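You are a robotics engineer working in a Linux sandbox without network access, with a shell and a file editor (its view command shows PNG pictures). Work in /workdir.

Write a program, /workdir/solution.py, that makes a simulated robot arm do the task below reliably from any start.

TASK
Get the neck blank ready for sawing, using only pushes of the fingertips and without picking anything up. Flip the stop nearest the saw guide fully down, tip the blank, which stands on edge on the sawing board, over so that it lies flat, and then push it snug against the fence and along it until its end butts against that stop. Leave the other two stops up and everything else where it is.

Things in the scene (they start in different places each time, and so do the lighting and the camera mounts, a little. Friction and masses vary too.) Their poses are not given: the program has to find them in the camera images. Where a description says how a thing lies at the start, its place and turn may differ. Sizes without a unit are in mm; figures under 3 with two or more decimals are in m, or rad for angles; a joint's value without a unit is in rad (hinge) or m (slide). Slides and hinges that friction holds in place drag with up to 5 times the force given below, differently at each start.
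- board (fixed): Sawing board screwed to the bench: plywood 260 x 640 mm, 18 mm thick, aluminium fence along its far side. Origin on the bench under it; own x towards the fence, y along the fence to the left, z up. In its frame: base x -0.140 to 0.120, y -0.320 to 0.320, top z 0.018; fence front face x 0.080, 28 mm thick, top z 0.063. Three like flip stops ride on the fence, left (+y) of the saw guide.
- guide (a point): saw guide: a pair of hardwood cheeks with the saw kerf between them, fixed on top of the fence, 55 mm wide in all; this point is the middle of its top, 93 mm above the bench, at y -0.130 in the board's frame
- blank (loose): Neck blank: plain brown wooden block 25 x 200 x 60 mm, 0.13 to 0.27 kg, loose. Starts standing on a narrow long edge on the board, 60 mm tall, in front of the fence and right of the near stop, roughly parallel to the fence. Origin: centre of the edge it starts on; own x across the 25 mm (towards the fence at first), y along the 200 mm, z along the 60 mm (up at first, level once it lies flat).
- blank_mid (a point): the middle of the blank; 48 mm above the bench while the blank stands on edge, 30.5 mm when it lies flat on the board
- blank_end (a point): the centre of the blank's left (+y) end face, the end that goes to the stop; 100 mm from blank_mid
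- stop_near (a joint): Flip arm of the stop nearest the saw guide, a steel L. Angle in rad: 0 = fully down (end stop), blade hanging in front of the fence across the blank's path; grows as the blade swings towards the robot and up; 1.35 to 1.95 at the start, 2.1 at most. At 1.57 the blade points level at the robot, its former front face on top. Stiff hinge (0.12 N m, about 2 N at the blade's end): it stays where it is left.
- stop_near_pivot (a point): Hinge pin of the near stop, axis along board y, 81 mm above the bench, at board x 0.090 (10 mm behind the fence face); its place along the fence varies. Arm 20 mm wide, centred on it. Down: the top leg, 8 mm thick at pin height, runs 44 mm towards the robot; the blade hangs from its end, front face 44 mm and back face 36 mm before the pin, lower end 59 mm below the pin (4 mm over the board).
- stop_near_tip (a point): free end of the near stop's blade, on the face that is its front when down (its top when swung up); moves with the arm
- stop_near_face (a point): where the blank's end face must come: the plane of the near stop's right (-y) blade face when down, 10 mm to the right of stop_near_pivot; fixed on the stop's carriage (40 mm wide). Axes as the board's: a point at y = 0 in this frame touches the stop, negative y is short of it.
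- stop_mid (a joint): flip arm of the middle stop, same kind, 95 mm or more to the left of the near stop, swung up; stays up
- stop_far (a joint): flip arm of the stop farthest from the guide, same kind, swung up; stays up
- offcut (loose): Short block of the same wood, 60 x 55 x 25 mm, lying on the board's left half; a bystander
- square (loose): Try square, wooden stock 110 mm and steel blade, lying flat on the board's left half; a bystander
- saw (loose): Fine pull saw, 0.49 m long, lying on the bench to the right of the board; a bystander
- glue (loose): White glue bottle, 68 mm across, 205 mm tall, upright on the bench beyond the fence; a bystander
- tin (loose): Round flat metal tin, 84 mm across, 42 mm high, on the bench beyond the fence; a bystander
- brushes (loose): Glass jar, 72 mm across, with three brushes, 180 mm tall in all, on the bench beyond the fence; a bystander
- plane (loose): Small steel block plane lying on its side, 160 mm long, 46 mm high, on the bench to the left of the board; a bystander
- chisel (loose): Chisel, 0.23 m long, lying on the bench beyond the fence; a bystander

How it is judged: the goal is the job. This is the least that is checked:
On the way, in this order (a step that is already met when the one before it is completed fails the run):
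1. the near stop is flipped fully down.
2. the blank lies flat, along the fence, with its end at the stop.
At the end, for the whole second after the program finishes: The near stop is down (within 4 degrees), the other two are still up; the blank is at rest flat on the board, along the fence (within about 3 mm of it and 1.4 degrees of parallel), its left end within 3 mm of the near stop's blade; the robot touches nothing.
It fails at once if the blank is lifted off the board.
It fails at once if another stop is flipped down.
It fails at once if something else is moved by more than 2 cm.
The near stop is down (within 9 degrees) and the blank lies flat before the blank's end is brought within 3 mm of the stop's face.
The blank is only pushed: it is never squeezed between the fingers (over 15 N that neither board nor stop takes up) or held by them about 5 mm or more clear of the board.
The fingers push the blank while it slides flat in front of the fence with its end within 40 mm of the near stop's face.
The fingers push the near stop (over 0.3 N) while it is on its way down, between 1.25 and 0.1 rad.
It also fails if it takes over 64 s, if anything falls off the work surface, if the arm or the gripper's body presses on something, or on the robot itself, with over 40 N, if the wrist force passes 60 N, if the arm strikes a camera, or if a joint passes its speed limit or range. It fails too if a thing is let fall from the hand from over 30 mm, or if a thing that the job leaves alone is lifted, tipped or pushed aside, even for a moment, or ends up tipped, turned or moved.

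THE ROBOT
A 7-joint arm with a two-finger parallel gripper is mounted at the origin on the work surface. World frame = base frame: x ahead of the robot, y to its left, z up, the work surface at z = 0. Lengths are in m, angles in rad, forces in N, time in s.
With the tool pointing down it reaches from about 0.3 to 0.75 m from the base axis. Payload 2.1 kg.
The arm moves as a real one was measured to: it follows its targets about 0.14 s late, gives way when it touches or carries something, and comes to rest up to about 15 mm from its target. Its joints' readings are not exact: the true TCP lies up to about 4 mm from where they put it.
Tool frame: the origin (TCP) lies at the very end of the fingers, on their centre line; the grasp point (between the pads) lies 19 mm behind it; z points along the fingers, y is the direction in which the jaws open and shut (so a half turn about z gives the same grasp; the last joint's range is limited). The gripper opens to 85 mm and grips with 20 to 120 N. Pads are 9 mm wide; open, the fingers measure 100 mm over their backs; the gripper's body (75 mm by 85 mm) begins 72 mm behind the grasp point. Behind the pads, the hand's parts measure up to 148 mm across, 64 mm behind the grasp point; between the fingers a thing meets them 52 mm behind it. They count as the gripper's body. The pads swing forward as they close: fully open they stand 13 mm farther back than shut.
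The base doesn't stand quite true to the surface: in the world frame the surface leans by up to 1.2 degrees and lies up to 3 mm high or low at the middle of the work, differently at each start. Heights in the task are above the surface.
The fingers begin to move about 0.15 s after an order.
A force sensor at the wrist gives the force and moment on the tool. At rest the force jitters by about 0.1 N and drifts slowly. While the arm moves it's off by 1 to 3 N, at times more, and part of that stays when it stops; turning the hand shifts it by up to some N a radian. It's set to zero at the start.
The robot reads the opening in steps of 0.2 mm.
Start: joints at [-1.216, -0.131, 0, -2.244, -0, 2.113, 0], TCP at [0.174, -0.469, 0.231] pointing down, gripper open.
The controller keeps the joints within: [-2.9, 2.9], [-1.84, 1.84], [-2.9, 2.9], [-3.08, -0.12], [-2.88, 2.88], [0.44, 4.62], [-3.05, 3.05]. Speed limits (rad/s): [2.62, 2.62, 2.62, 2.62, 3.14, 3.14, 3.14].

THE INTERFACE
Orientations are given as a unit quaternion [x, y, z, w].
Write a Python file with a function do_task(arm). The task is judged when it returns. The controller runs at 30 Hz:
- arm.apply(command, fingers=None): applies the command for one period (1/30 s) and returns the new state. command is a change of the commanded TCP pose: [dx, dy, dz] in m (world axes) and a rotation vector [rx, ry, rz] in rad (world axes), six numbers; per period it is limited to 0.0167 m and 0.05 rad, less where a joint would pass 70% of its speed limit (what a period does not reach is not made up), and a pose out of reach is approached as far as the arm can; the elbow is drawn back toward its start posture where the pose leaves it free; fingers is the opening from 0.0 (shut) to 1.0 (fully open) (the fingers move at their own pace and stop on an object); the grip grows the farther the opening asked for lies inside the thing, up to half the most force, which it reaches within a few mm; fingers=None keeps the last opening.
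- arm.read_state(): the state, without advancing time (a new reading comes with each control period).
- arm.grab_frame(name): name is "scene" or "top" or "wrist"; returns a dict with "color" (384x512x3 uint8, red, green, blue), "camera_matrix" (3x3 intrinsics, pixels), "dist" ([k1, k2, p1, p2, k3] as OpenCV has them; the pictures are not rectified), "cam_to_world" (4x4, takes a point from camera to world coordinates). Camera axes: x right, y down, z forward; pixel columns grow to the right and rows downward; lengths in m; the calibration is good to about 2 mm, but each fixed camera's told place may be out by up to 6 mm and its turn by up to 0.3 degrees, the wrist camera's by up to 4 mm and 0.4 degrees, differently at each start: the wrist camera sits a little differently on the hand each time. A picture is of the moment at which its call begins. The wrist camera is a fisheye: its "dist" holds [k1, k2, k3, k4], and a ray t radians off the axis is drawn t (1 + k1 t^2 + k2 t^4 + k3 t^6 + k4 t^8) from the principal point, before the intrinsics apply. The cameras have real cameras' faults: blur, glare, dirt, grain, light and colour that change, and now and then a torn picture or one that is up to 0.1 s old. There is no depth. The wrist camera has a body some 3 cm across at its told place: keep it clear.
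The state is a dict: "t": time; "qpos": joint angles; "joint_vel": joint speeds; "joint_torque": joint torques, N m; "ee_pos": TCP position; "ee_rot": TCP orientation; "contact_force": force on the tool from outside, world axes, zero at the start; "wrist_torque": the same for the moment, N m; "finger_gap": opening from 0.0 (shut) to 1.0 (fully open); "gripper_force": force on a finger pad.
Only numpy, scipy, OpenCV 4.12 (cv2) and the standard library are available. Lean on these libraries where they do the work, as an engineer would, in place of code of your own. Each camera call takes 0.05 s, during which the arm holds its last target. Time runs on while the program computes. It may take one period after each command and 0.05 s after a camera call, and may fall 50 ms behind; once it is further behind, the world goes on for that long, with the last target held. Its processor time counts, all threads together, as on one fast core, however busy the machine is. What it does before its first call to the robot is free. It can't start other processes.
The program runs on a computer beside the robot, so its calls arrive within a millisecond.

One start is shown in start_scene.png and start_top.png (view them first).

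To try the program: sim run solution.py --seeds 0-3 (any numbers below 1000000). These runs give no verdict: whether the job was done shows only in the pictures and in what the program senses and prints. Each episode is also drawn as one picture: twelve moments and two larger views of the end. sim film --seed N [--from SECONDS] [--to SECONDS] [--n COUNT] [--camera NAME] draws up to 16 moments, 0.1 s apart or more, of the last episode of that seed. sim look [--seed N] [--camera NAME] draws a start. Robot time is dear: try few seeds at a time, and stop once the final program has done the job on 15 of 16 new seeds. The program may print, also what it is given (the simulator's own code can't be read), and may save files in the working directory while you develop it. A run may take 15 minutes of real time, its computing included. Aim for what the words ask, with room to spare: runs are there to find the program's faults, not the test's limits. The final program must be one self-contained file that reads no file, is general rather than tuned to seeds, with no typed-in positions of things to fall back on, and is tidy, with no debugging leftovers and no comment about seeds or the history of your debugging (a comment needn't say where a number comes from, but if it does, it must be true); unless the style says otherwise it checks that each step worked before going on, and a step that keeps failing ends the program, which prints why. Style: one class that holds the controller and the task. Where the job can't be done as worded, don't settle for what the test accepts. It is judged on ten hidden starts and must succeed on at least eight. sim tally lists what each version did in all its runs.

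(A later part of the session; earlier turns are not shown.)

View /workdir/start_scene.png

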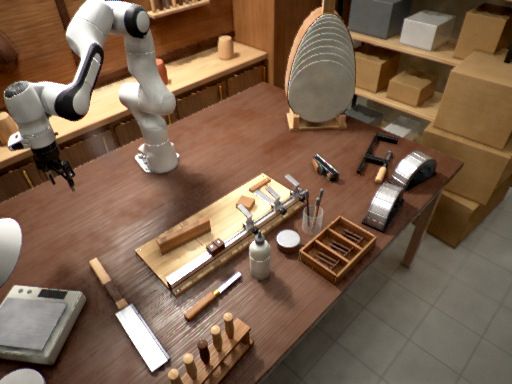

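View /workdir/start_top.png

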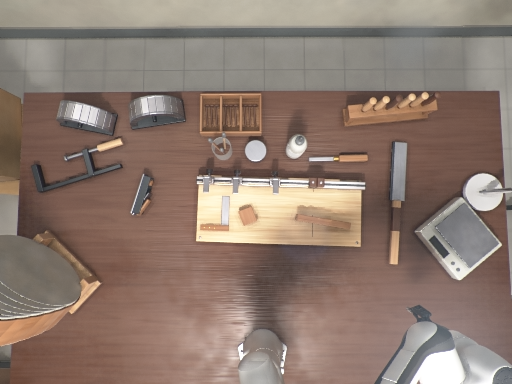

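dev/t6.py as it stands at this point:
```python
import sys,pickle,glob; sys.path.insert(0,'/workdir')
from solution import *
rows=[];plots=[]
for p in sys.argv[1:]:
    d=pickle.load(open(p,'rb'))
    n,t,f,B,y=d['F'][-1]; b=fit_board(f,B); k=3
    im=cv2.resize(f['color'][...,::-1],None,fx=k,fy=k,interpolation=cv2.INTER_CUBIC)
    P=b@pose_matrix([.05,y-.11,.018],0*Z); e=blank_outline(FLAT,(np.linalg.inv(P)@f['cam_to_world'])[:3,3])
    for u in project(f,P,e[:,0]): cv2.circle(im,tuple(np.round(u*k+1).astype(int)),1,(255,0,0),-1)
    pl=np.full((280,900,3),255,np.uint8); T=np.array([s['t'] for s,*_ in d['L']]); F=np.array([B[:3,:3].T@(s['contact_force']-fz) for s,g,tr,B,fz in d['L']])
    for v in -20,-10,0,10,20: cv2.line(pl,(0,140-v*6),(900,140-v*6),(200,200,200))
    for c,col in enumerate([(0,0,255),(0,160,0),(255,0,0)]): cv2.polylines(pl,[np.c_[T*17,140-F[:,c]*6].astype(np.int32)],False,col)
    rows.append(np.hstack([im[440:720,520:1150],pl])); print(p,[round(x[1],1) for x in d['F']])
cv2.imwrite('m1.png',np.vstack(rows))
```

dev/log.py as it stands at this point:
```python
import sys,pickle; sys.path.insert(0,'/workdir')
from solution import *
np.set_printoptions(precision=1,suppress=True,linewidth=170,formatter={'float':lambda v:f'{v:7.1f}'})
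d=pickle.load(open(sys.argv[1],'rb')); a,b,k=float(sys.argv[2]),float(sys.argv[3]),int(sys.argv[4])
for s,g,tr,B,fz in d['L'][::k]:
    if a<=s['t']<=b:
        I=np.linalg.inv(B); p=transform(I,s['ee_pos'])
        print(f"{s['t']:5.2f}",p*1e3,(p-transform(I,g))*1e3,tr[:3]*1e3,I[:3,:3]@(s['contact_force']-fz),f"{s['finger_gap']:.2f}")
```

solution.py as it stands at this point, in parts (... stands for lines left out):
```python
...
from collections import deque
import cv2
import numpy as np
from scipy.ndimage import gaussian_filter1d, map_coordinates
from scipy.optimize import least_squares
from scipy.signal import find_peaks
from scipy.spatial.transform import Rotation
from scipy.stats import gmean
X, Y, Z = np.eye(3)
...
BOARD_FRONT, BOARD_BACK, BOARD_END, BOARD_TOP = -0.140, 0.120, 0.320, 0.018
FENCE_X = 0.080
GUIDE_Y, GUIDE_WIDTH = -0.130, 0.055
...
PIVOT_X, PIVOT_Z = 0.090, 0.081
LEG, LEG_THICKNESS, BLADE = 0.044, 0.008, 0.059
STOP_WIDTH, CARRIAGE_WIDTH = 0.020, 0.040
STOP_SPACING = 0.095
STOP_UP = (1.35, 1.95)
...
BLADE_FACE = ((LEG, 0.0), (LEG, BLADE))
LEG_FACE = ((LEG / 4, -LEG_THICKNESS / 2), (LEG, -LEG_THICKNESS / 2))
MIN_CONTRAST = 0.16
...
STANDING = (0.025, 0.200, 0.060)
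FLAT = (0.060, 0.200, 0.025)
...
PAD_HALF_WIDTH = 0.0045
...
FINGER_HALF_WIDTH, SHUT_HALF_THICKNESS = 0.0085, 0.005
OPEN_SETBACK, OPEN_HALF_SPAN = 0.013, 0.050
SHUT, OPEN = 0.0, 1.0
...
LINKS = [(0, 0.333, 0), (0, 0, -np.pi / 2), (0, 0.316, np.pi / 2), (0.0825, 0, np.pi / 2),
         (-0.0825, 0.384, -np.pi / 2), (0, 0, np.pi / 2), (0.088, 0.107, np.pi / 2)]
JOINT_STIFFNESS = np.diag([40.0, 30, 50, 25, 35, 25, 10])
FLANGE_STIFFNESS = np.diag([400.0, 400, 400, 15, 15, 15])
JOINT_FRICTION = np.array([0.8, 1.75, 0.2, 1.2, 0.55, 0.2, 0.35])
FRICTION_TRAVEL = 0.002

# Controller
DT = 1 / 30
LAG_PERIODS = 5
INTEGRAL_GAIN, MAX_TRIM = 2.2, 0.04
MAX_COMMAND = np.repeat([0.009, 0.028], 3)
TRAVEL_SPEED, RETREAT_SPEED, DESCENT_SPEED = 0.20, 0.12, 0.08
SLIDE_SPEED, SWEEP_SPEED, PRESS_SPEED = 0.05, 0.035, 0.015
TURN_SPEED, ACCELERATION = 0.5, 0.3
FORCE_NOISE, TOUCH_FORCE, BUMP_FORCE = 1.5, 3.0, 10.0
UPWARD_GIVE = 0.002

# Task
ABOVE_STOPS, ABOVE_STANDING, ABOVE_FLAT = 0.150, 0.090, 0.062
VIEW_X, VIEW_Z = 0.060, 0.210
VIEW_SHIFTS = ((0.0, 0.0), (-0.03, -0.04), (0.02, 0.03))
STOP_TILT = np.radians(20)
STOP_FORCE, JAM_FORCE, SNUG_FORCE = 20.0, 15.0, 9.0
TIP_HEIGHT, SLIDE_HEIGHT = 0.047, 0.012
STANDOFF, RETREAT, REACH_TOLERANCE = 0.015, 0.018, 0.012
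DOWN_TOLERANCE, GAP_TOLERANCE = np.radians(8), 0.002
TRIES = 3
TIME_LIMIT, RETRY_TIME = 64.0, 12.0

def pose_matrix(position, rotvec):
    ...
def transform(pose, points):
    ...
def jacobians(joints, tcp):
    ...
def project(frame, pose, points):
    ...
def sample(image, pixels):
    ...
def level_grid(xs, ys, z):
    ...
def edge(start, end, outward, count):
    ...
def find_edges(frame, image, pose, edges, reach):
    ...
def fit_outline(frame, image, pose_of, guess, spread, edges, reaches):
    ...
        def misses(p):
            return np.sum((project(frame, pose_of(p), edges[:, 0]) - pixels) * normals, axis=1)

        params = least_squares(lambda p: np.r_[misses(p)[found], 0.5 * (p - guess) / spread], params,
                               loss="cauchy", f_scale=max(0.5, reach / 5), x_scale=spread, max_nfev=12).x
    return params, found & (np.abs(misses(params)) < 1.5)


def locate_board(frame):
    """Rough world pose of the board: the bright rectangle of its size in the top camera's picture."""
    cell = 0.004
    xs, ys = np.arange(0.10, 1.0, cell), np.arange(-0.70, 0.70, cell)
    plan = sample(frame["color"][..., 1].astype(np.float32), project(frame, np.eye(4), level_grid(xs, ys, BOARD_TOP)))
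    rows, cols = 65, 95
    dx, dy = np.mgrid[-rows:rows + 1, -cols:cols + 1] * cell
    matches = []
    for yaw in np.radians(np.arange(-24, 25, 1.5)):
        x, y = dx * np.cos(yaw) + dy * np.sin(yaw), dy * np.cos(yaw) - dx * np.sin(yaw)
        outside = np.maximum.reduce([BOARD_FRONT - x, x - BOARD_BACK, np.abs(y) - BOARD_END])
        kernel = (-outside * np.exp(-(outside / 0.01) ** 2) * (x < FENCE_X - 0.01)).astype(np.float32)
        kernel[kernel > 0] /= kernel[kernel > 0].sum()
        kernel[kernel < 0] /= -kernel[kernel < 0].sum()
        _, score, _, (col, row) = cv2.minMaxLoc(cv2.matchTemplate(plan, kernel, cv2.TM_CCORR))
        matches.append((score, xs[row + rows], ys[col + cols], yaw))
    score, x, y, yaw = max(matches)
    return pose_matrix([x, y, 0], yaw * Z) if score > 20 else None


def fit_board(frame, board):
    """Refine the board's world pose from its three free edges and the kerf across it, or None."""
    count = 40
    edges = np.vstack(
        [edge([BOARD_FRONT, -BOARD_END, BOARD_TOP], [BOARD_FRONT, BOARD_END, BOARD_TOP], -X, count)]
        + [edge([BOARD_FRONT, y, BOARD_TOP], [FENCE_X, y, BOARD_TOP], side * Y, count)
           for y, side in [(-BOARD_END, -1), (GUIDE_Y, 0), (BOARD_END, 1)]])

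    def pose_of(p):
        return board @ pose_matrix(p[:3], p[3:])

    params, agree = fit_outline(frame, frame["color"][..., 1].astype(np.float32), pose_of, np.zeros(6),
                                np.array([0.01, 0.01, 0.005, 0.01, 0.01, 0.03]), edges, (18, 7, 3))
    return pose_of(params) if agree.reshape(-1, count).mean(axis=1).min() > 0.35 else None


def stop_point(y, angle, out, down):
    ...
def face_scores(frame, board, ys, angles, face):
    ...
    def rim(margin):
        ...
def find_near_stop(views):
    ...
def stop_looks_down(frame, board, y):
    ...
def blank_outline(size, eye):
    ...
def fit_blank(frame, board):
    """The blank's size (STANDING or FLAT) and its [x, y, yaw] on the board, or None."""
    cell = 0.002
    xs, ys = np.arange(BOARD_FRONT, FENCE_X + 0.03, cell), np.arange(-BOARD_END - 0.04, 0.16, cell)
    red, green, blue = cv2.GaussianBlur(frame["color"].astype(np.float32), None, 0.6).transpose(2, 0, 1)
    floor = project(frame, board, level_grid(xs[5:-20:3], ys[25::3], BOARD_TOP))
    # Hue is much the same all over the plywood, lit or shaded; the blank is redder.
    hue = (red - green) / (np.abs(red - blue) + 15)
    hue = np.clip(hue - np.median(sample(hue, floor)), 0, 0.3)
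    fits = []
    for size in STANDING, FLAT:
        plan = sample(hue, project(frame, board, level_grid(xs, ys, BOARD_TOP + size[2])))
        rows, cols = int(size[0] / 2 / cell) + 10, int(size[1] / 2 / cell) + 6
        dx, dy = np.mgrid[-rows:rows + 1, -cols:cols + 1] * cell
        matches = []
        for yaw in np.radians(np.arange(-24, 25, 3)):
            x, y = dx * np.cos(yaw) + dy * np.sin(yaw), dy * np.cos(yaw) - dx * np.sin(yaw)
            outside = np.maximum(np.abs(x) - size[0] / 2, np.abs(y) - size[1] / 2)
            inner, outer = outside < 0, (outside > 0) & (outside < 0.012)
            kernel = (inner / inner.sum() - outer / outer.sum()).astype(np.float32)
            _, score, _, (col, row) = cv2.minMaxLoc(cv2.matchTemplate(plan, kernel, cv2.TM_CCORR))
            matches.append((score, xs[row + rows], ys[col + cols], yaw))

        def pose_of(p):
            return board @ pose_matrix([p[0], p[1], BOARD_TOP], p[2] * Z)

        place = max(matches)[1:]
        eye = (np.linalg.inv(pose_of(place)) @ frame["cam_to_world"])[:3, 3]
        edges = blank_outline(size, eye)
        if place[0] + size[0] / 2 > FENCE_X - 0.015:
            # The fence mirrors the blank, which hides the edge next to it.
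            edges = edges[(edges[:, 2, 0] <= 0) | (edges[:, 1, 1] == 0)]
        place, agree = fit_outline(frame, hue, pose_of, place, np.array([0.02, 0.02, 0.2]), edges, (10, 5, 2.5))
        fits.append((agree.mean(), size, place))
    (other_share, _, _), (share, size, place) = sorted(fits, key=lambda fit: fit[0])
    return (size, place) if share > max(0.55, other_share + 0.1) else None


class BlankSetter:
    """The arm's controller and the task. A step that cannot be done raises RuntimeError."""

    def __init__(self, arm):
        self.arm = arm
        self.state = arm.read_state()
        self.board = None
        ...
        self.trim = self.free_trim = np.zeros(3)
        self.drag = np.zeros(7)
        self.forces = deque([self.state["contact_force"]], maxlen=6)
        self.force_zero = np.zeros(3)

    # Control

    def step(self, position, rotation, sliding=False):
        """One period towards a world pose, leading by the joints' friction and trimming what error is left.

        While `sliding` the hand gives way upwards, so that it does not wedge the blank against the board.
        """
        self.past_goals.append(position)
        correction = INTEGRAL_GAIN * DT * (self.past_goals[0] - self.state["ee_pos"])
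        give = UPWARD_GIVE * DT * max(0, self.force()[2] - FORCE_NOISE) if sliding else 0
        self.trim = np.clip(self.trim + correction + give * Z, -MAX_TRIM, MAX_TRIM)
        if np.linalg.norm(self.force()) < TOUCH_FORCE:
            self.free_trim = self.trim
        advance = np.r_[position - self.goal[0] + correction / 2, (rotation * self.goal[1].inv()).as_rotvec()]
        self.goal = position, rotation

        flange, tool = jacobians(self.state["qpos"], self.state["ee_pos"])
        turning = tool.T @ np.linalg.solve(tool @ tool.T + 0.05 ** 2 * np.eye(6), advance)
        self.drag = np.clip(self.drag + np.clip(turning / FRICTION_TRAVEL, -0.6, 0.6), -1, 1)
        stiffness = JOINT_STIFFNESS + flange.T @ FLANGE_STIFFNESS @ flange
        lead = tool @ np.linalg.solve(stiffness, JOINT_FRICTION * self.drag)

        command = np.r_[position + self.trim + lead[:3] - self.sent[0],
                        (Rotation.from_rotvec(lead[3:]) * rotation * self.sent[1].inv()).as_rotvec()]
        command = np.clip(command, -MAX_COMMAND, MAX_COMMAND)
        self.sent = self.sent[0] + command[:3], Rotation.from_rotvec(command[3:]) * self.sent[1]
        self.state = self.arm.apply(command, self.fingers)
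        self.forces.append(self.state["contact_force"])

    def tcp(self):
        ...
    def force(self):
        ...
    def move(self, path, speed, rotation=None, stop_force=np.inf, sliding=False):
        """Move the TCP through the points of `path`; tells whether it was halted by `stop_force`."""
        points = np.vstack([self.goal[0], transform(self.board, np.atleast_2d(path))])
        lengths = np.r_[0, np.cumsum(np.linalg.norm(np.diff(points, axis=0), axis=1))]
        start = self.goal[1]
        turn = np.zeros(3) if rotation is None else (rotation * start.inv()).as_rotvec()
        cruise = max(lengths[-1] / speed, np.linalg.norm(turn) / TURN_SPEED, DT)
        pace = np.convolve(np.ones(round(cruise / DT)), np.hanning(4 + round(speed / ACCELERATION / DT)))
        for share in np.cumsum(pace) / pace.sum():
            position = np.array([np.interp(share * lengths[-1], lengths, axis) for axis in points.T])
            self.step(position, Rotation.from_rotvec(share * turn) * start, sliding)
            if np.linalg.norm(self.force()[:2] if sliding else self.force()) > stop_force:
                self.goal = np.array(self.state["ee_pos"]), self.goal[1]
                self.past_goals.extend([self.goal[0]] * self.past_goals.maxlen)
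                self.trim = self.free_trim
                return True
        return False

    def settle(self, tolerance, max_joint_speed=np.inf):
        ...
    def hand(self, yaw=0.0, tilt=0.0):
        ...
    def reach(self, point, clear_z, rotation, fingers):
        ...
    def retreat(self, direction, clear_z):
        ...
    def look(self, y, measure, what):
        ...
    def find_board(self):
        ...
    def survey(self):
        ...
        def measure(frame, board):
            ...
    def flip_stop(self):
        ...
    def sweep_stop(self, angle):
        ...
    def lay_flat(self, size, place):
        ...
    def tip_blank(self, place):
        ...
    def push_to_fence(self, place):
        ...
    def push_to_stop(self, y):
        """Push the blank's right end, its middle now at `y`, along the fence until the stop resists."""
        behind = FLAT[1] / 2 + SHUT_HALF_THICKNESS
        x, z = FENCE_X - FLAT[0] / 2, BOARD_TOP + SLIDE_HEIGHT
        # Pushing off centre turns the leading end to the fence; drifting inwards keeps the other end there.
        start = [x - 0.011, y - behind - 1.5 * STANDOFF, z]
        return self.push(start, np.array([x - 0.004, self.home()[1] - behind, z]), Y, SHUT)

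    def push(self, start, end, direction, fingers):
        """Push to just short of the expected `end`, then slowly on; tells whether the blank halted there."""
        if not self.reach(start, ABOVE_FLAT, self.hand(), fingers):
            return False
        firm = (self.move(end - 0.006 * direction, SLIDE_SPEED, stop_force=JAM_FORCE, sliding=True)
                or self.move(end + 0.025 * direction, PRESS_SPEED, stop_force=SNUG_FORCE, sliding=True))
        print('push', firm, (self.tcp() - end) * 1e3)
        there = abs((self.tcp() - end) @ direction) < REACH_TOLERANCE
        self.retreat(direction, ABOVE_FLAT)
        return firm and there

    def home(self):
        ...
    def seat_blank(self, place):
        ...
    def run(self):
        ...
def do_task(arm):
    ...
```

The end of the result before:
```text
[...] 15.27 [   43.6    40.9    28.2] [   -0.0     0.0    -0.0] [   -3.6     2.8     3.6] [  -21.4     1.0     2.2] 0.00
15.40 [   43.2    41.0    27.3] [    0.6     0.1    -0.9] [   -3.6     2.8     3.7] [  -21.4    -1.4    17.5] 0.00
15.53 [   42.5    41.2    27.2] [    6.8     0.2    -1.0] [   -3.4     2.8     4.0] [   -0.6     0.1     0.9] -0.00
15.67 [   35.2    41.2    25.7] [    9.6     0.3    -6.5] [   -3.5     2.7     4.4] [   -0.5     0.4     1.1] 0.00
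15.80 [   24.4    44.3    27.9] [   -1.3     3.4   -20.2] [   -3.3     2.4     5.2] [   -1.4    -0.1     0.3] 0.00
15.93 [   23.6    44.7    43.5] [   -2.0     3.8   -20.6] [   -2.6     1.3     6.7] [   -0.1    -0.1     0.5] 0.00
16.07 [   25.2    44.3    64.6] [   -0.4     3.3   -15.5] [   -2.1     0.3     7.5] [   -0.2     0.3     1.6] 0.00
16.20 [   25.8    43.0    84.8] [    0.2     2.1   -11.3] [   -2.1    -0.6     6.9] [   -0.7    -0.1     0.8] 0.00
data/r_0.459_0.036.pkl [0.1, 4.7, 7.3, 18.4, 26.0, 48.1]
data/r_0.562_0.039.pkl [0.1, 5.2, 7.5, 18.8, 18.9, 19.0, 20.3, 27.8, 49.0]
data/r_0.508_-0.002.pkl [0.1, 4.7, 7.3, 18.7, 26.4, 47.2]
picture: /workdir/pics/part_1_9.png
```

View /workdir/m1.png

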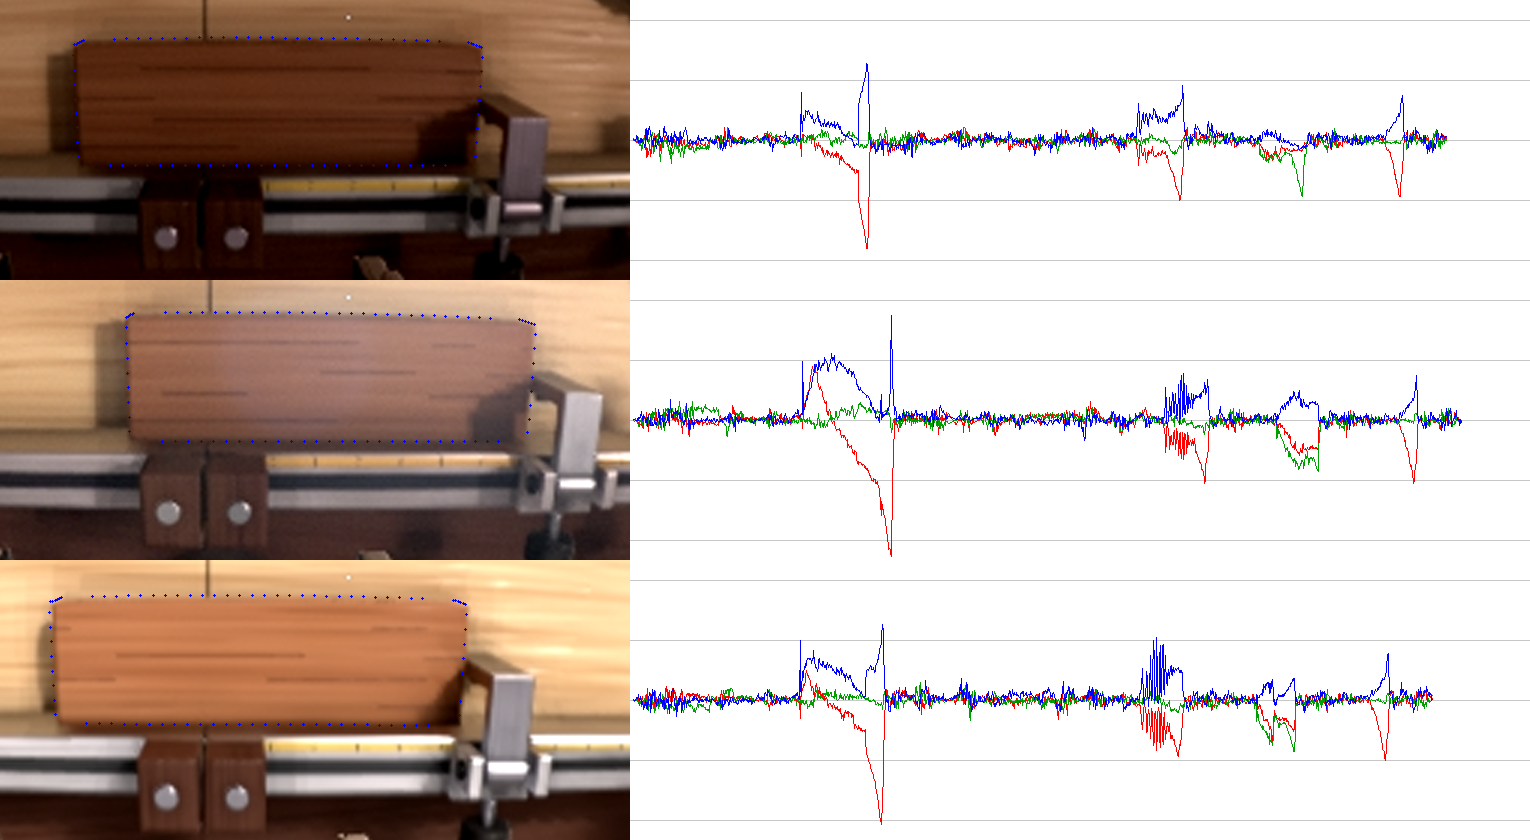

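```bash
cd /workdir; cat > dev/t9.py <<'E'
import sys,pickle,glob; sys.path.insert(0,'/workdir')
src=open('solution.py').read().replace("    (other_share, _, _), (share","    IM[:]=[hue]; print([(round(float(a),2),(c*1e3).round(1)) for a,b,c in fits])\n    (other_share, _, _), (share"); IM=[]; exec(src)
d=pickle.load(open(sys.argv[1],'rb')); rows=[]
for i,(n,t,f,B,y) in enumerate(d['F'][1:]):
    b=fit_board(f,B); print(round(t,1),b is not None,end=' ')
    if b is not None: fit_blank(f,b)
    if i in(2,5): rows.append(np.hstack([f['color'][60:240,80:380,::-1],cv2.cvtColor((IM[0][60:240,80:380]*800).astype(np.uint8),cv2.COLOR_GRAY2BGR)]))
cv2.imwrite('m1.png',cv2.resize(np.vstack(rows),None,fx=2.5,fy=2.5))
E
python3 dev/t9.py data/r_0.562*
```

View /workdir/m1.png

View /workdir/pics/part_1_9.png

```text
5.2 True [(0.61, array([ -46.5, -160.3,   70.8])), (0.54, array([ -68.6, -155.8,   77.3]))]
7.5 True [(0.7, array([ -46.4, -160.1,   70.1])), (0.44, array([ -69.6, -163.3,   90.3]))]
18.8 True [(0.61, array([ -46.5, -160.6,   74.3])), (0.63, array([ -69.7, -155.8,   80.5]))]
18.9 True [(0.61, array([ -46.4, -160.6,   71.3])), (0.56, array([ -68.7, -156.2,   74.8]))]
19.0 True [(0.68, array([ -46.6, -160.3,   71.3])), (0.62, array([ -68.8, -155.8,   70.8]))]
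20.3 True [(1.0, array([ -46.6, -160.3,   71.8])), (0.44, array([ -63.6, -151.1,   76.8]))]
27.8 True [(0.44, array([   7.5, -141.4,   66.5])), (1.0, array([  -5.3, -157.4,   69.7]))]
49.0 True [(0.45, array([ 33.8, -84.2,   5.7])), (1.0, array([ 51.2, -69. ,   4.9]))]
```

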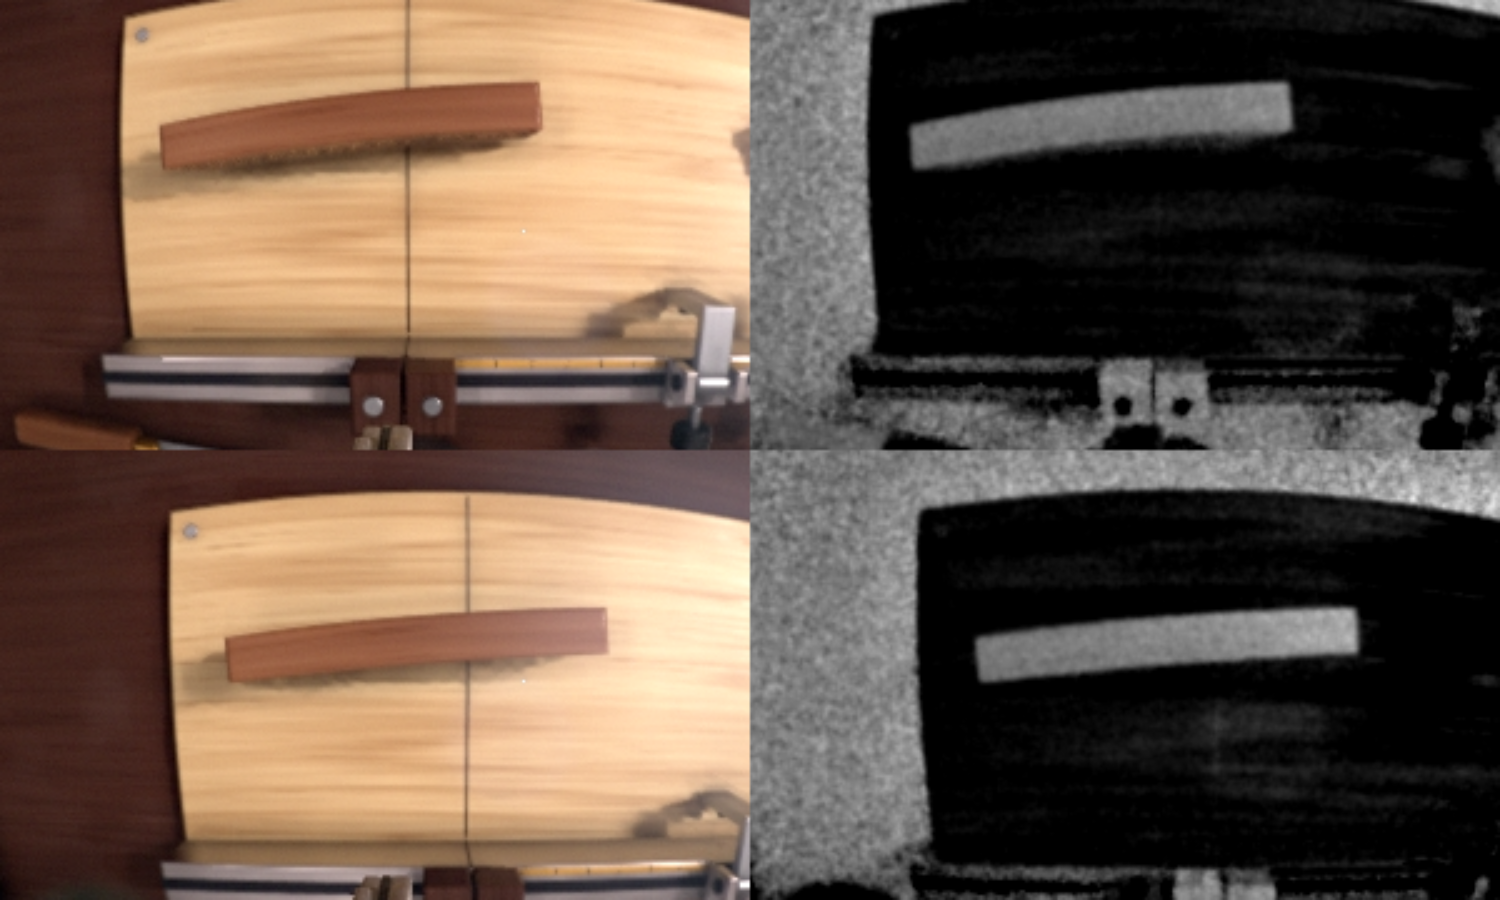

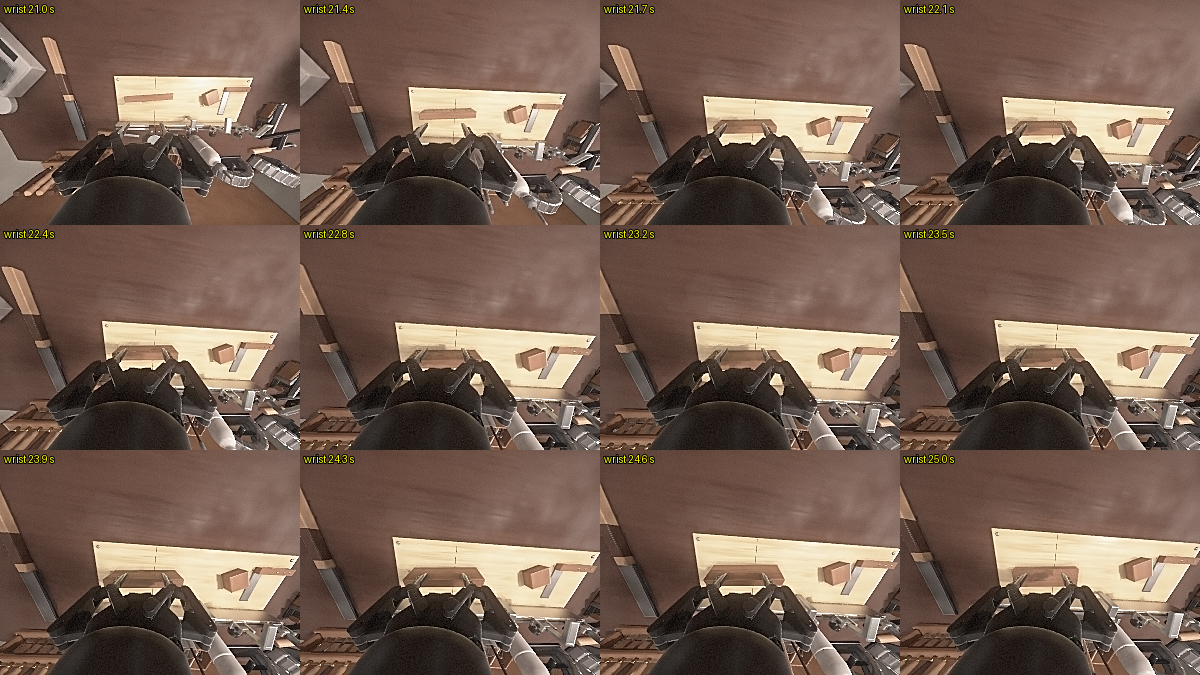

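```bash
cd /workdir; python3 - <<'E'
s=open('solution.py').read()
def rep(a,b):
    global s
    assert a in s,a
    s=s.replace(a,b)
a=s.index('    fits = []\n'); b=s.index('class BlankSetter')
s=s[:a]+'''    matches = []
    for size in STANDING, FLAT:
        plan = sample(hue, project(frame, board, level_grid(xs, ys, BOARD_TOP + size[2])))

        def template(x, y, size=size):
            outside = np.maximum(np.abs(x) - size[0] / 2, np.abs(y) - size[1] / 2)
            return 1.0 * (outside < 0) - ((outside > 0) & (outside < 0.012))

        matches.append((*best_match(plan, xs, ys, template, np.array(size[:2]) / 2 + [0.02, 0.012], 3.0), size))
    _, place, size = max(matches)
    print([round(m[0], 3) for m in matches], end=' ')

    def pose_of(p):
        return board @ pose_matrix([p[0], p[1], BOARD_TOP], p[2] * Z)

    edges = blank_outline(size, (np.linalg.inv(pose_of(place)) @ frame["cam_to_world"])[:3, 3])
    if place[0] + size[0] / 2 > FENCE_X - 0.015:
        # The fence mirrors the blank, which hides the edge next to it.
        edges = edges[(edges[:, 2, 0] <= 0) | (edges[:, 1, 1] == 0)]
    place, agree = fit_outline(frame, hue, pose_of, place, np.array([0.02, 0.02, 0.2]), edges, (10, 5, 2.5))
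    print(round(agree.mean(), 2))
    return (size, place) if agree.mean() > 0.5 else None


'''+s[b:]
a=s.index('def locate_board'); b=s.index('def fit_board')
s=s[:a]+'''def best_match(plan, xs, ys, template, half_size, yaw_step_deg):
    """Score and (x, y, yaw) where a plan view is highest under a template's plus and lowest under its minus."""
    cell = xs[1] - xs[0]
    rows, cols = (round(half / cell) for half in half_size)
    dx, dy = np.mgrid[-rows:rows + 1, -cols:cols + 1] * cell
    matches = []
    for yaw in np.radians(np.arange(-24, 25, yaw_step_deg)):
        kernel = template(dx * np.cos(yaw) + dy * np.sin(yaw), dy * np.cos(yaw) - dx * np.sin(yaw))
        kernel[kernel > 0] /= kernel[kernel > 0].sum()
        kernel[kernel < 0] /= -kernel[kernel < 0].sum()
        _, score, _, (col, row) = cv2.minMaxLoc(cv2.matchTemplate(plan, kernel.astype(np.float32), cv2.TM_CCORR))
        matches.append((score, (xs[row + rows], ys[col + cols], yaw)))
    return max(matches)


def locate_board(frame):
    """Rough world pose of the board, the bright rectangle of its size in the top camera's picture, or None."""
    xs, ys = np.arange(0.10, 1.0, 0.004), np.arange(-0.70, 0.70, 0.004)
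    plan = sample(frame["color"][..., 1].astype(np.float32), project(frame, np.eye(4), level_grid(xs, ys, BOARD_TOP)))

    def template(x, y):
        outside = np.maximum.reduce([BOARD_FRONT - x, x - BOARD_BACK, np.abs(y) - BOARD_END])
        return -outside * np.exp(-(outside / 0.01) ** 2) * (x < FENCE_X - 0.01)

    score, (x, y, yaw) = best_match(plan, xs, ys, template, (0.26, 0.38), 1.5)
    return pose_matrix([x, y, 0], yaw * Z) if score > 20 else None


'''+s[b:]
rep('''    def step(self, position, rotation, sliding=False):
        """One period towards a world pose, leading by the joints' friction and trimming what error is left.

        While `sliding` the hand gives way upwards, so that it does not wedge the blank against the board.
        """
''','''    def step(self, position, rotation, give=0.0):
        """One period towards a world pose, leading by the joints' friction and trimming what error is left."""
''')
rep('''        give = UPWARD_GIVE * DT * max(0, self.force()[2] - FORCE_NOISE) if sliding else 0
''','')
rep("correction + give * Z,","correction + give,")
a=s.index('    def move('); b=s.index('        points = np.vstack([self.goal[0]')
s=s[:a]+'''    def move(self, path, speed, rotation=None, stop_force=np.inf, pushing=None):
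        """Move the TCP through the points of `path`; tells whether it was halted by `stop_force`.

        With a `pushing` direction only the force against it halts the move, and the hand gives way to
        forces across it, so that it does not wedge the blank against the board or the fence.
        """
        halting = np.eye(3) if pushing is None else np.outer(*[self.board[:3, :3] @ pushing] * 2)
'''+s[b:]
rep('''            self.step(position, Rotation.from_rotvec(share * turn) * start, sliding)
            if np.linalg.norm(self.force()[:2] if sliding else self.force()) > stop_force:''','''            across = self.force() - halting @ self.force()
            give = GIVE * DT * (across - np.clip(across, -FORCE_NOISE, FORCE_NOISE))
            self.step(position, Rotation.from_rotvec(share * turn) * start, give)
            if np.linalg.norm(halting @ self.force()) > stop_force:''')
rep("sliding=True","pushing=direction")
rep("UPWARD_GIVE = 0.002","GIVE = 0.0025")
rep("20.0, 15.0, 9.0","20.0, 15.0, 11.0")
rep("[x - 0.011, y","[x - 0.008, y")
rep("SLIDE_SPEED, SWEEP_SPEED, PRESS_SPEED = 0.05,","SLIDE_SPEED, SWEEP_SPEED, PRESS_SPEED = 0.045,")
rep("end + 0.025 * direction","end + 0.03 * direction")
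open('solution.py','w').write(s)
E
python3 - <<'E' | column -c 200
import sys,pickle,glob; sys.path.insert(0,'/workdir')
from solution import *
for p in sorted(glob.glob('/workdir/data/r_*')):
    d=pickle.load(open(p,'rb')); print(p[-18:],locate_board(d['F'][0][2])[:2,3].round(3))
    for n,t,f,B,y in d['F'][1:]:
        if y is not None: print(round(t),end=' '); fit_blank(f,fit_board(f,B))
E
cat solution.py dev/wrap.py > dev/run.py; sim run dev/run.py --seeds 9,11; python3 dev/t6.py $(ls -t data/r_* | head -2)
```

View /workdir/m1.png

```text
seed 9: ran (57.18 s, 0.53 s of it while the program computed)
  peaks (forces smoothed over 0.04 s; joint_speed as a share of its limit): {'wrist_N': 26.98, 'joint_speed': 0.29}
  printed:
    stop 0.041500000000000106 1.8400000000000005
    stop press [  1.876  -0.587 -10.817]
    [0.13, 0.069] 0.61
    leg -2.291831180523279 0.34085518
    standing [-0.047 -0.161  0.074]
    [0.083, 0.137] 1.0
    leg -1.1459155902616316 0.3530235
    flat [-0.005 -0.157  0.07 ]
    push True [ 2.112 -0.466  1.735]
    push True [-3.58  -7.658  2.872]
    push True [ 1.807 -0.36   0.542]
    [0.085, 0.123] 1.0
    leg -0.5729577951308078 0.4012394
    gaps -1.4466896251973116 5.611389741514344 -0.1811473253845402 48.1667
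    push True [-1.082 -2.499  3.425]
    [0.085, 0.12] 1.0
    leg -0.5729577951308078 0.37147933
    gaps -1.4126706111754137 0.21407485973051754 -0.018462633014973962 55.7333
    Done: the stop is down and the blank lies against it and the fence.
    /workdir/data/r_0.562_0.039.pkl
seed 11: ran (48.84 s, 0.41 s of it while the program computed)
  peaks (forces smoothed over 0.04 s; joint_speed as a share of its limit): {'wrist_N': 20.14, 'joint_speed': 0.26}
  printed:
    stop 0.040500000000000105 1.4200000000000002
    stop press [-2.999 -0.167 -3.552]
    [0.188, 0.104] 1.0
    leg 1.1459155902616633 0.35933226
    standing [-0.039 -0.167  0.012]
    [0.1, 0.173] 1.0
    leg 1.7188733853924871 0.34626314
    flat [ 0.004 -0.166  0.014]
    push True [-2.873 -0.758  1.415]
    push True [-0.021 -1.485  0.583]
    push True [-3.011 -0.314  0.078]
    [0.086, 0.145] 1.0
    leg -1.7188733853924554 0.38846287
    gaps -0.2904990094520221 -0.9648193325423882 0.04983049837679239 47.4
    Done: the stop is down and the blank lies against it and the fence.
    /workdir/data/r_0.503_-0.061.pkl
seed 9 drawn, picture: /workdir/pics/film_18_9.png
seed 11 drawn, picture: /workdir/pics/film_18_11.png
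2 run
data/r_0.562_0.039.pkl [0.1, 5.2, 7.5, 18.8, 26.4, 48.2, 55.8]
data/r_0.503_-0.061.pkl [0.1, 4.4, 6.8, 17.4, 24.9, 47.5]
bash: column: command not found
Exception ignored on flushing sys.stdout:
BrokenPipeError: [Errno 32] Broken pipe
```

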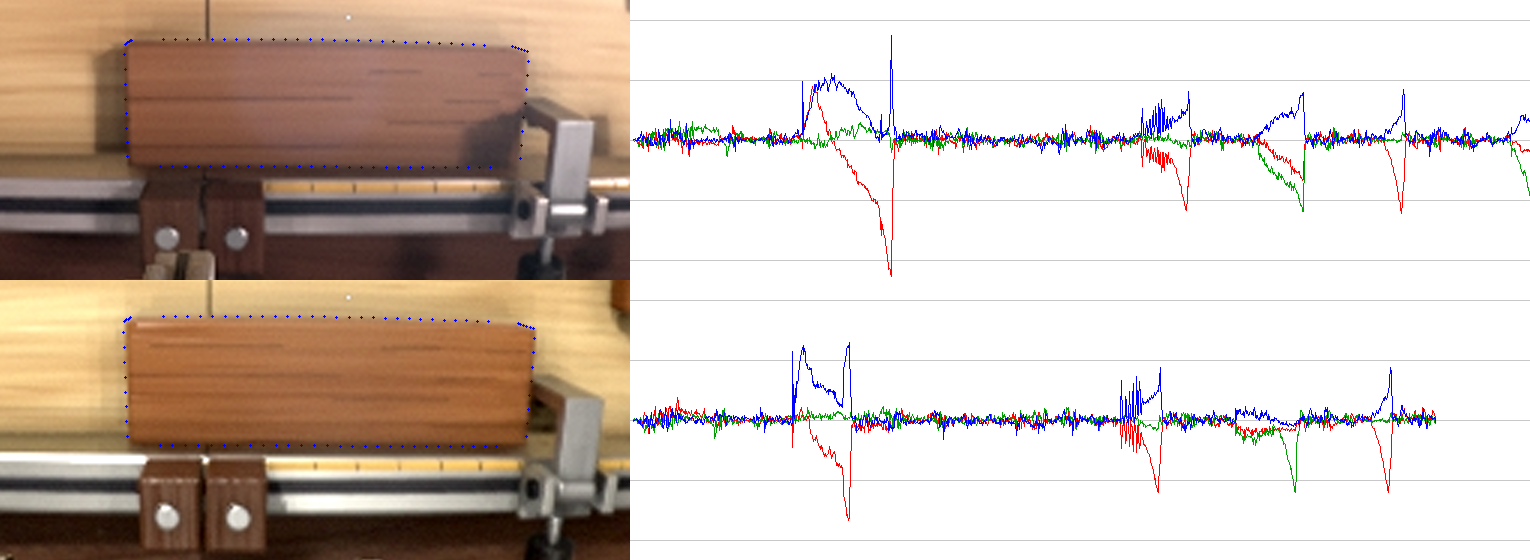

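```bash
cd /workdir; python3 dev/log.py data/r_0.562*.pkl 35.6 40 3 | cut -c1-130; echo; python3 dev/log.py data/r_0.562*.pkl 50.5 53.3 3 | cut -c1-130; python3 - <<'E' | paste - - - - - 
import sys,pickle,glob; sys.path.insert(0,'/workdir')
from solution import *
for p in sorted(glob.glob('/workdir/data/r_*')):
    d=pickle.load(open(p,'rb')); print(p[-18:],locate_board(d['F'][0][2])[:2,3].round(3))
    for n,t,f,B,y in d['F'][1:]:
        if y is not None: print(round(t),end=' '); fit_blank(f,fit_board(f,B))
E
```

```text
35.67 [   41.3  -283.9    60.4] [   -0.7     0.8    10.4] [   -1.0     2.5     5.2] [    0.5     0.2     0.8] 0.00
35.77 [   40.6  -283.4    55.1] [   -1.4     1.2    13.1] [   -0.8     2.4     4.8] [   -0.2     0.1     0.7] 0.00
35.87 [   40.2  -283.1    47.0] [   -1.8     1.5    12.3] [   -0.4     2.1     4.3] [   -0.3     0.3    -0.1] 0.00
35.97 [   40.1  -283.0    37.8] [   -1.9     1.6     7.1] [   -0.0     1.8     3.8] [   -1.2     1.0     0.3] 0.00
36.07 [   39.8  -282.8    29.9] [   -2.2     1.8    -0.1] [    0.4     1.4     3.8] [    0.9     0.1    -0.2] 0.00
36.17 [   39.4  -282.6    25.6] [   -2.6     2.0    -4.4] [    1.0     1.1     4.4] [    0.4     0.1    -0.5] 0.00
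36.27 [   41.1  -283.4    25.6] [   -0.9     1.3    -4.4] [    1.5     0.7     5.4] [   -0.5     0.2     0.3] 0.00
36.37 [   44.3  -284.8    28.1] [    2.3    -0.2    -1.9] [    1.5     0.5     6.2] [    0.1    -0.4     0.0] 0.00
36.47 [   46.0  -285.6    30.2] [    3.9    -1.4     0.2] [    0.9     0.6     6.4] [    0.5    -0.9     0.8] 0.00
36.57 [   45.9  -285.4    30.4] [    3.7    -4.5     0.4] [   -0.0     0.7     6.4] [    0.0    -0.3    -0.1] 0.00
36.67 [   44.3  -282.9    30.9] [    2.0    -6.5     0.9] [   -0.8     0.8     6.3] [   -0.1    -0.2    -0.7] 0.00
36.77 [   42.6  -278.4    31.8] [    0.1    -6.6     1.8] [   -1.1     0.9     6.0] [    0.8    -0.4     0.6] 0.00
36.87 [   41.8  -273.2    32.6] [   -0.9    -5.9     2.6] [   -1.1     1.0     5.6] [    0.8    -0.8     0.5] 0.00
36.97 [   41.6  -268.0    32.8] [   -1.2    -5.1     2.8] [   -1.0     0.9     5.0] [   -0.1    -1.5     0.5] -0.00
37.07 [   41.7  -264.7    32.8] [   -1.3    -6.3     2.8] [   -0.8     0.8     4.3] [   -0.4    -2.8     1.2] -0.00
37.17 [   41.7  -262.3    32.8] [   -1.5    -8.5     2.8] [   -0.5     1.1     3.7] [   -0.8    -2.6     1.3] -0.00
37.27 [   41.7  -259.7    32.8] [   -1.6   -10.4     2.8] [   -0.3     1.8     3.1] [   -0.7    -3.6     1.6] -0.00
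37.37 [   41.7  -256.5    32.8] [   -1.8   -11.7     2.8] [   -0.1     2.9     2.5] [   -0.8    -4.1     1.9] -0.00
37.47 [   41.7  -252.6    32.8] [   -1.9   -12.2     2.8] [    0.2     4.2     2.0] [   -0.5    -4.4     1.8] -0.00
37.57 [   41.8  -248.0    32.8] [   -2.1   -12.2     2.8] [    0.5     5.6     1.5] [   -1.5    -5.1     2.0] -0.00
37.67 [   41.8  -243.3    32.9] [   -2.2   -12.0     2.9] [    0.8     6.9     0.9] [   -1.7    -4.9     2.6] -0.00
37.77 [   41.8  -238.4    32.9] [   -2.4   -11.6     2.9] [    1.1     8.2     0.5] [   -2.3    -4.9     2.8] -0.00
37.87 [   41.8  -233.7    32.9] [   -2.6   -11.4     2.9] [    1.4     9.5     0.2] [   -2.3    -5.4     3.1] -0.00
37.97 [   41.9  -229.0    32.9] [   -2.7   -11.2     2.9] [    1.6    10.7    -0.1] [   -2.1    -5.9     4.0] -0.00
38.07 [   41.9  -224.2    32.9] [   -2.9   -10.9     2.9] [    1.8    11.8    -0.2] [   -2.6    -6.1     3.7] -0.00
38.17 [   41.9  -219.4    32.9] [   -3.0   -10.6     2.9] [    2.0    12.9    -0.3] [   -3.2    -5.4     3.5] -0.00
38.27 [   41.9  -214.4    33.0] [   -3.1   -10.1     3.0] [    2.2    13.9    -0.4] [   -3.3    -6.3     4.3] -0.00
38.37 [   41.9  -209.5    33.0] [   -3.3    -9.7     3.0] [    2.4    14.8    -0.5] [   -2.8    -6.1     4.5] -0.00
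38.47 [   42.0  -204.5    33.0] [   -3.4    -9.2     3.0] [    2.7    15.6    -0.4] [   -3.6    -6.6     3.8] -0.00
38.57 [   42.0  -199.5    33.0] [   -3.6    -8.8     3.0] [    2.9    16.3    -0.5] [   -3.5    -7.3     4.0] -0.00
38.67 [   42.0  -194.7    33.0] [   -3.7    -8.5     3.0] [    3.1    17.0    -0.5] [   -3.7    -7.1     4.2] -0.00
38.77 [   42.0  -190.0    33.0] [   -3.9    -8.2     3.0] [    3.4    17.5    -0.5] [   -3.4    -7.9     4.6] -0.00
38.87 [   42.0  -185.5    33.0] [   -3.9    -5.9     3.0] [    3.6    18.1    -0.5] [   -4.1    -7.4     4.4] -0.00
38.97 [   42.2  -182.9    33.0] [   -3.8    -3.4     3.0] [    3.8    18.7    -0.4] [   -4.4    -7.8     4.4] -0.00
39.07 [   42.4  -181.9    33.0] [   -3.6    -3.2     3.0] [    3.7    19.3    -0.3] [   -4.7    -7.3     3.7] -0.00
39.17 [   42.4  -181.7    33.0] [   -3.6    -4.5     3.0] [    3.6    19.9    -0.3] [   -5.2    -8.1     4.5] -0.00
39.27 [   42.4  -181.6    33.0] [   -3.6    -5.8     3.0] [    3.4    20.6    -0.2] [   -5.5    -8.7     4.9] -0.00
39.37 [   42.4  -181.5    32.9] [   -3.6    -7.3     2.9] [    3.2    21.6    -0.1] [   -5.3    -9.8     6.0] -0.00
39.47 [   42.4  -181.3    32.9] [   -3.6    -8.5     2.9] [    2.9    22.9     0.4] [   -6.2   -10.9     7.4] -0.00
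39.57 [   42.4  -181.2    32.9] [   -3.6    -9.9     2.9] [    2.5    24.4     1.2] [   -6.6   -11.9     7.8] -0.00
39.67 [   42.2  -181.5    33.0] [   -0.2    -0.2     0.1] [   -0.4     1.5     3.3] [   -3.0    -6.1     4.1] -0.00
39.77 [   42.6  -182.1    32.7] [    0.1     1.0    -0.2] [   -0.4     1.6     3.3] [   -0.1    -0.1    -0.1] -0.00
39.87 [   42.4  -182.6    32.1] [   -0.0     6.4    -0.8] [   -0.4     1.8     3.4] [    0.1     0.8    -0.3] 0.00
39.97 [   42.8  -186.5    31.9] [    0.3    12.4    -1.0] [   -0.4     1.9     3.6] [    0.2     1.3     0.3] 0.00

50.57 [   41.8  -201.7    47.1] [   -0.2    -0.1    14.3] [    0.2     1.0     5.9] [    0.4    -0.2     0.6] 0.00
50.67 [   41.3  -201.3    37.7] [   -0.7     0.3     7.4] [    0.3     1.0     4.9] [    0.4    -0.6    -0.4] 0.00
50.77 [   40.9  -201.0    30.0] [   -1.1     0.6     0.0] [    0.5     0.9     4.5] [   -0.1    -0.3    -0.6] 0.00
50.87 [   40.5  -200.8    26.1] [   -1.5     0.8    -3.9] [    0.8     0.8     4.9] [    0.1    -0.2    -0.6] 0.00
50.97 [   40.6  -200.7    25.7] [   -1.4     0.9    -4.3] [    1.1     0.6     5.8] [    0.0    -0.5    -0.3] 0.00
51.07 [   41.6  -201.1    26.5] [   -0.4     0.5    -3.5] [    1.4     0.5     6.7] [    0.4     0.5    -0.1] 0.00
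51.17 [   43.2  -201.7    27.9] [    1.2    -0.1    -2.1] [    1.4     0.4     7.4] [    0.1    -0.3     0.1] 0.00
51.27 [   44.3  -202.1    28.9] [    2.1    -1.6    -1.1] [    1.1     0.4     7.7] [    0.2    -0.1    -0.1] 0.00
51.37 [   44.8  -201.5    29.8] [    1.9    -5.0    -0.2] [    0.5     0.5     7.9] [    0.3    -0.1    -0.2] 0.00
51.47 [   45.4  -198.6    31.8] [    1.6    -6.6     1.8] [   -0.1     0.5     7.9] [    0.2    -0.3    -0.2] 0.00
51.57 [   45.5  -194.1    33.6] [    0.9    -6.5     3.6] [   -0.7     0.6     7.3] [    0.4    -0.1     0.2] 0.00
51.67 [   45.2  -189.1    34.5] [   -0.2    -5.9     4.5] [   -1.1     0.7     6.4] [    0.8    -0.4     1.4] 0.00
51.77 [   44.7  -183.8    34.2] [   -1.2    -3.9     4.2] [   -1.2     0.6     5.5] [   -0.1    -0.0     0.2] 0.00
51.87 [   44.7  -181.2    33.8] [   -1.3    -1.7     3.8] [   -1.0     0.4     4.6] [   -1.4    -2.2     1.3] -0.00
51.97 [   44.7  -181.3    33.8] [   -1.3    -2.1     3.8] [   -0.8     0.7     3.8] [   -0.5    -1.6     1.1] -0.00
52.07 [   44.7  -181.2    33.8] [   -1.3    -3.5     3.8] [   -0.5     1.1     2.9] [   -0.3    -1.8     1.3] -0.00
52.17 [   44.7  -181.2    33.6] [   -1.3    -4.9     3.6] [   -0.3     1.6     2.1] [   -0.3    -2.7     1.9] -0.00
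52.27 [   44.8  -181.1    33.4] [   -1.2    -6.3     3.4] [   -0.1     2.3     1.4] [   -0.8    -3.5     2.4] -0.00
52.37 [   44.8  -181.0    33.3] [   -1.2    -7.8     3.3] [    0.1     3.4     0.8] [   -0.9    -4.1     3.3] -0.00
52.47 [   44.8  -181.0    33.3] [   -1.2    -9.2     3.3] [    0.2     4.8     0.5] [   -1.9    -5.2     3.8] -0.00
52.57 [   44.8  -180.7    33.3] [   -1.2   -10.5     3.3] [    0.3     6.5     0.4] [   -1.9    -5.3     3.4] -0.00
52.67 [   44.9  -178.8    33.4] [   -1.1   -10.0     3.4] [    0.4     8.3     0.2] [   -1.8    -5.5     4.2] -0.00
52.77 [   44.9  -176.3    33.4] [   -1.1    -9.1     3.4] [    0.4    10.0    -0.0] [   -2.0    -7.9     3.2] -0.00
52.87 [   44.9  -176.3    33.4] [   -1.1   -10.5     3.4] [    0.5    11.6    -0.3] [   -1.8    -8.1     3.5] -0.00
52.97 [   44.9  -176.2    33.4] [   -1.1   -12.0     3.4] [    0.6    13.6    -0.7] [   -2.1    -9.7     3.0] -0.00
53.07 [   44.9  -176.1    33.4] [   -1.1   -13.3     3.4] [    0.5    15.9    -1.0] [   -2.1   -10.9     3.4] -0.00
53.17 [   44.9  -176.0    33.4] [   -0.0    -0.0     0.0] [   -0.2     1.8     1.8] [   -1.7   -11.9     3.1] -0.00
53.27 [   44.7  -177.0    33.7] [   -0.2    -0.6     0.2] [   -0.2     1.8     1.8] [    0.1    -2.6    -0.2] -0.00
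/r_0.459_0.036.pkl [0.46 0.04]	18 [0.057, 0.028] 0.94	26 [0.033, 0.059] 1.0	48 [0.037, 0.053] 0.96	r_0.472_-0.001.pkl [0.468 0.   ]
19 [0.08, 0.051] 0.73	27 [0.052, 0.08] 0.79	49 [0.037, 0.063] 0.73	/r_0.478_0.042.pkl [0.468 0.06 ]	18 [0.126, 0.071] 0.98
19 [0.149, 0.081] 0.7	27 [0.079, 0.129] 1.0	51 [0.079, 0.104] 0.96	r_0.494_-0.066.pkl [ 0.496 -0.06 ]	16 [0.124, 0.061] 1.0
24 [0.073, 0.136] 1.0	44 [0.086, 0.126] 1.0	r_0.503_-0.061.pkl [ 0.492 -0.06 ]	17 [0.188, 0.104] 1.0	25 [0.1, 0.173] 1.0
47 [0.086, 0.145] 1.0	r_0.508_-0.002.pkl [0.504 0.008]	19 [0.164, 0.106] 0.83	26 [0.086, 0.146] 1.0	47 [0.076, 0.109] 1.0
/r_0.523_0.056.pkl [0.52 0.06]	20 [0.101, 0.052] 1.0	27 [0.054, 0.1] 1.0	50 [0.061, 0.07] 0.91	/r_0.526_0.027.pkl [0.52  0.032]
19 [0.177, 0.092] 1.0	26 [0.097, 0.176] 1.0	45 [0.095, 0.125] 1.0	/r_0.537_0.057.pkl [0.536 0.06 ]	19 [0.084, 0.042] 1.0
26 [0.049, 0.092] 1.0	48 [0.048, 0.064] 0.95	48 [0.048, 0.061] 0.98	48 [0.048, 0.069] 0.95	49 [0.05, 0.064] 0.98
49 [0.05, 0.064] 0.98	49 [0.05, 0.065] 0.89	51 [0.048, 0.063] 0.66	51 [0.048, 0.065] 0.96	51 [0.048, 0.066] 0.95
/r_0.562_0.039.pkl [0.568 0.044]	19 [0.13, 0.069] 0.61	26 [0.083, 0.137] 1.0	48 [0.085, 0.123] 1.0	56 [0.085, 0.12] 1.0
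/r_0.574_0.020.pkl [0.572 0.02 ]	18 [0.124, 0.066] 0.65	26 [0.074, 0.133] 1.0	48 [0.072, 0.113] 1.0
```

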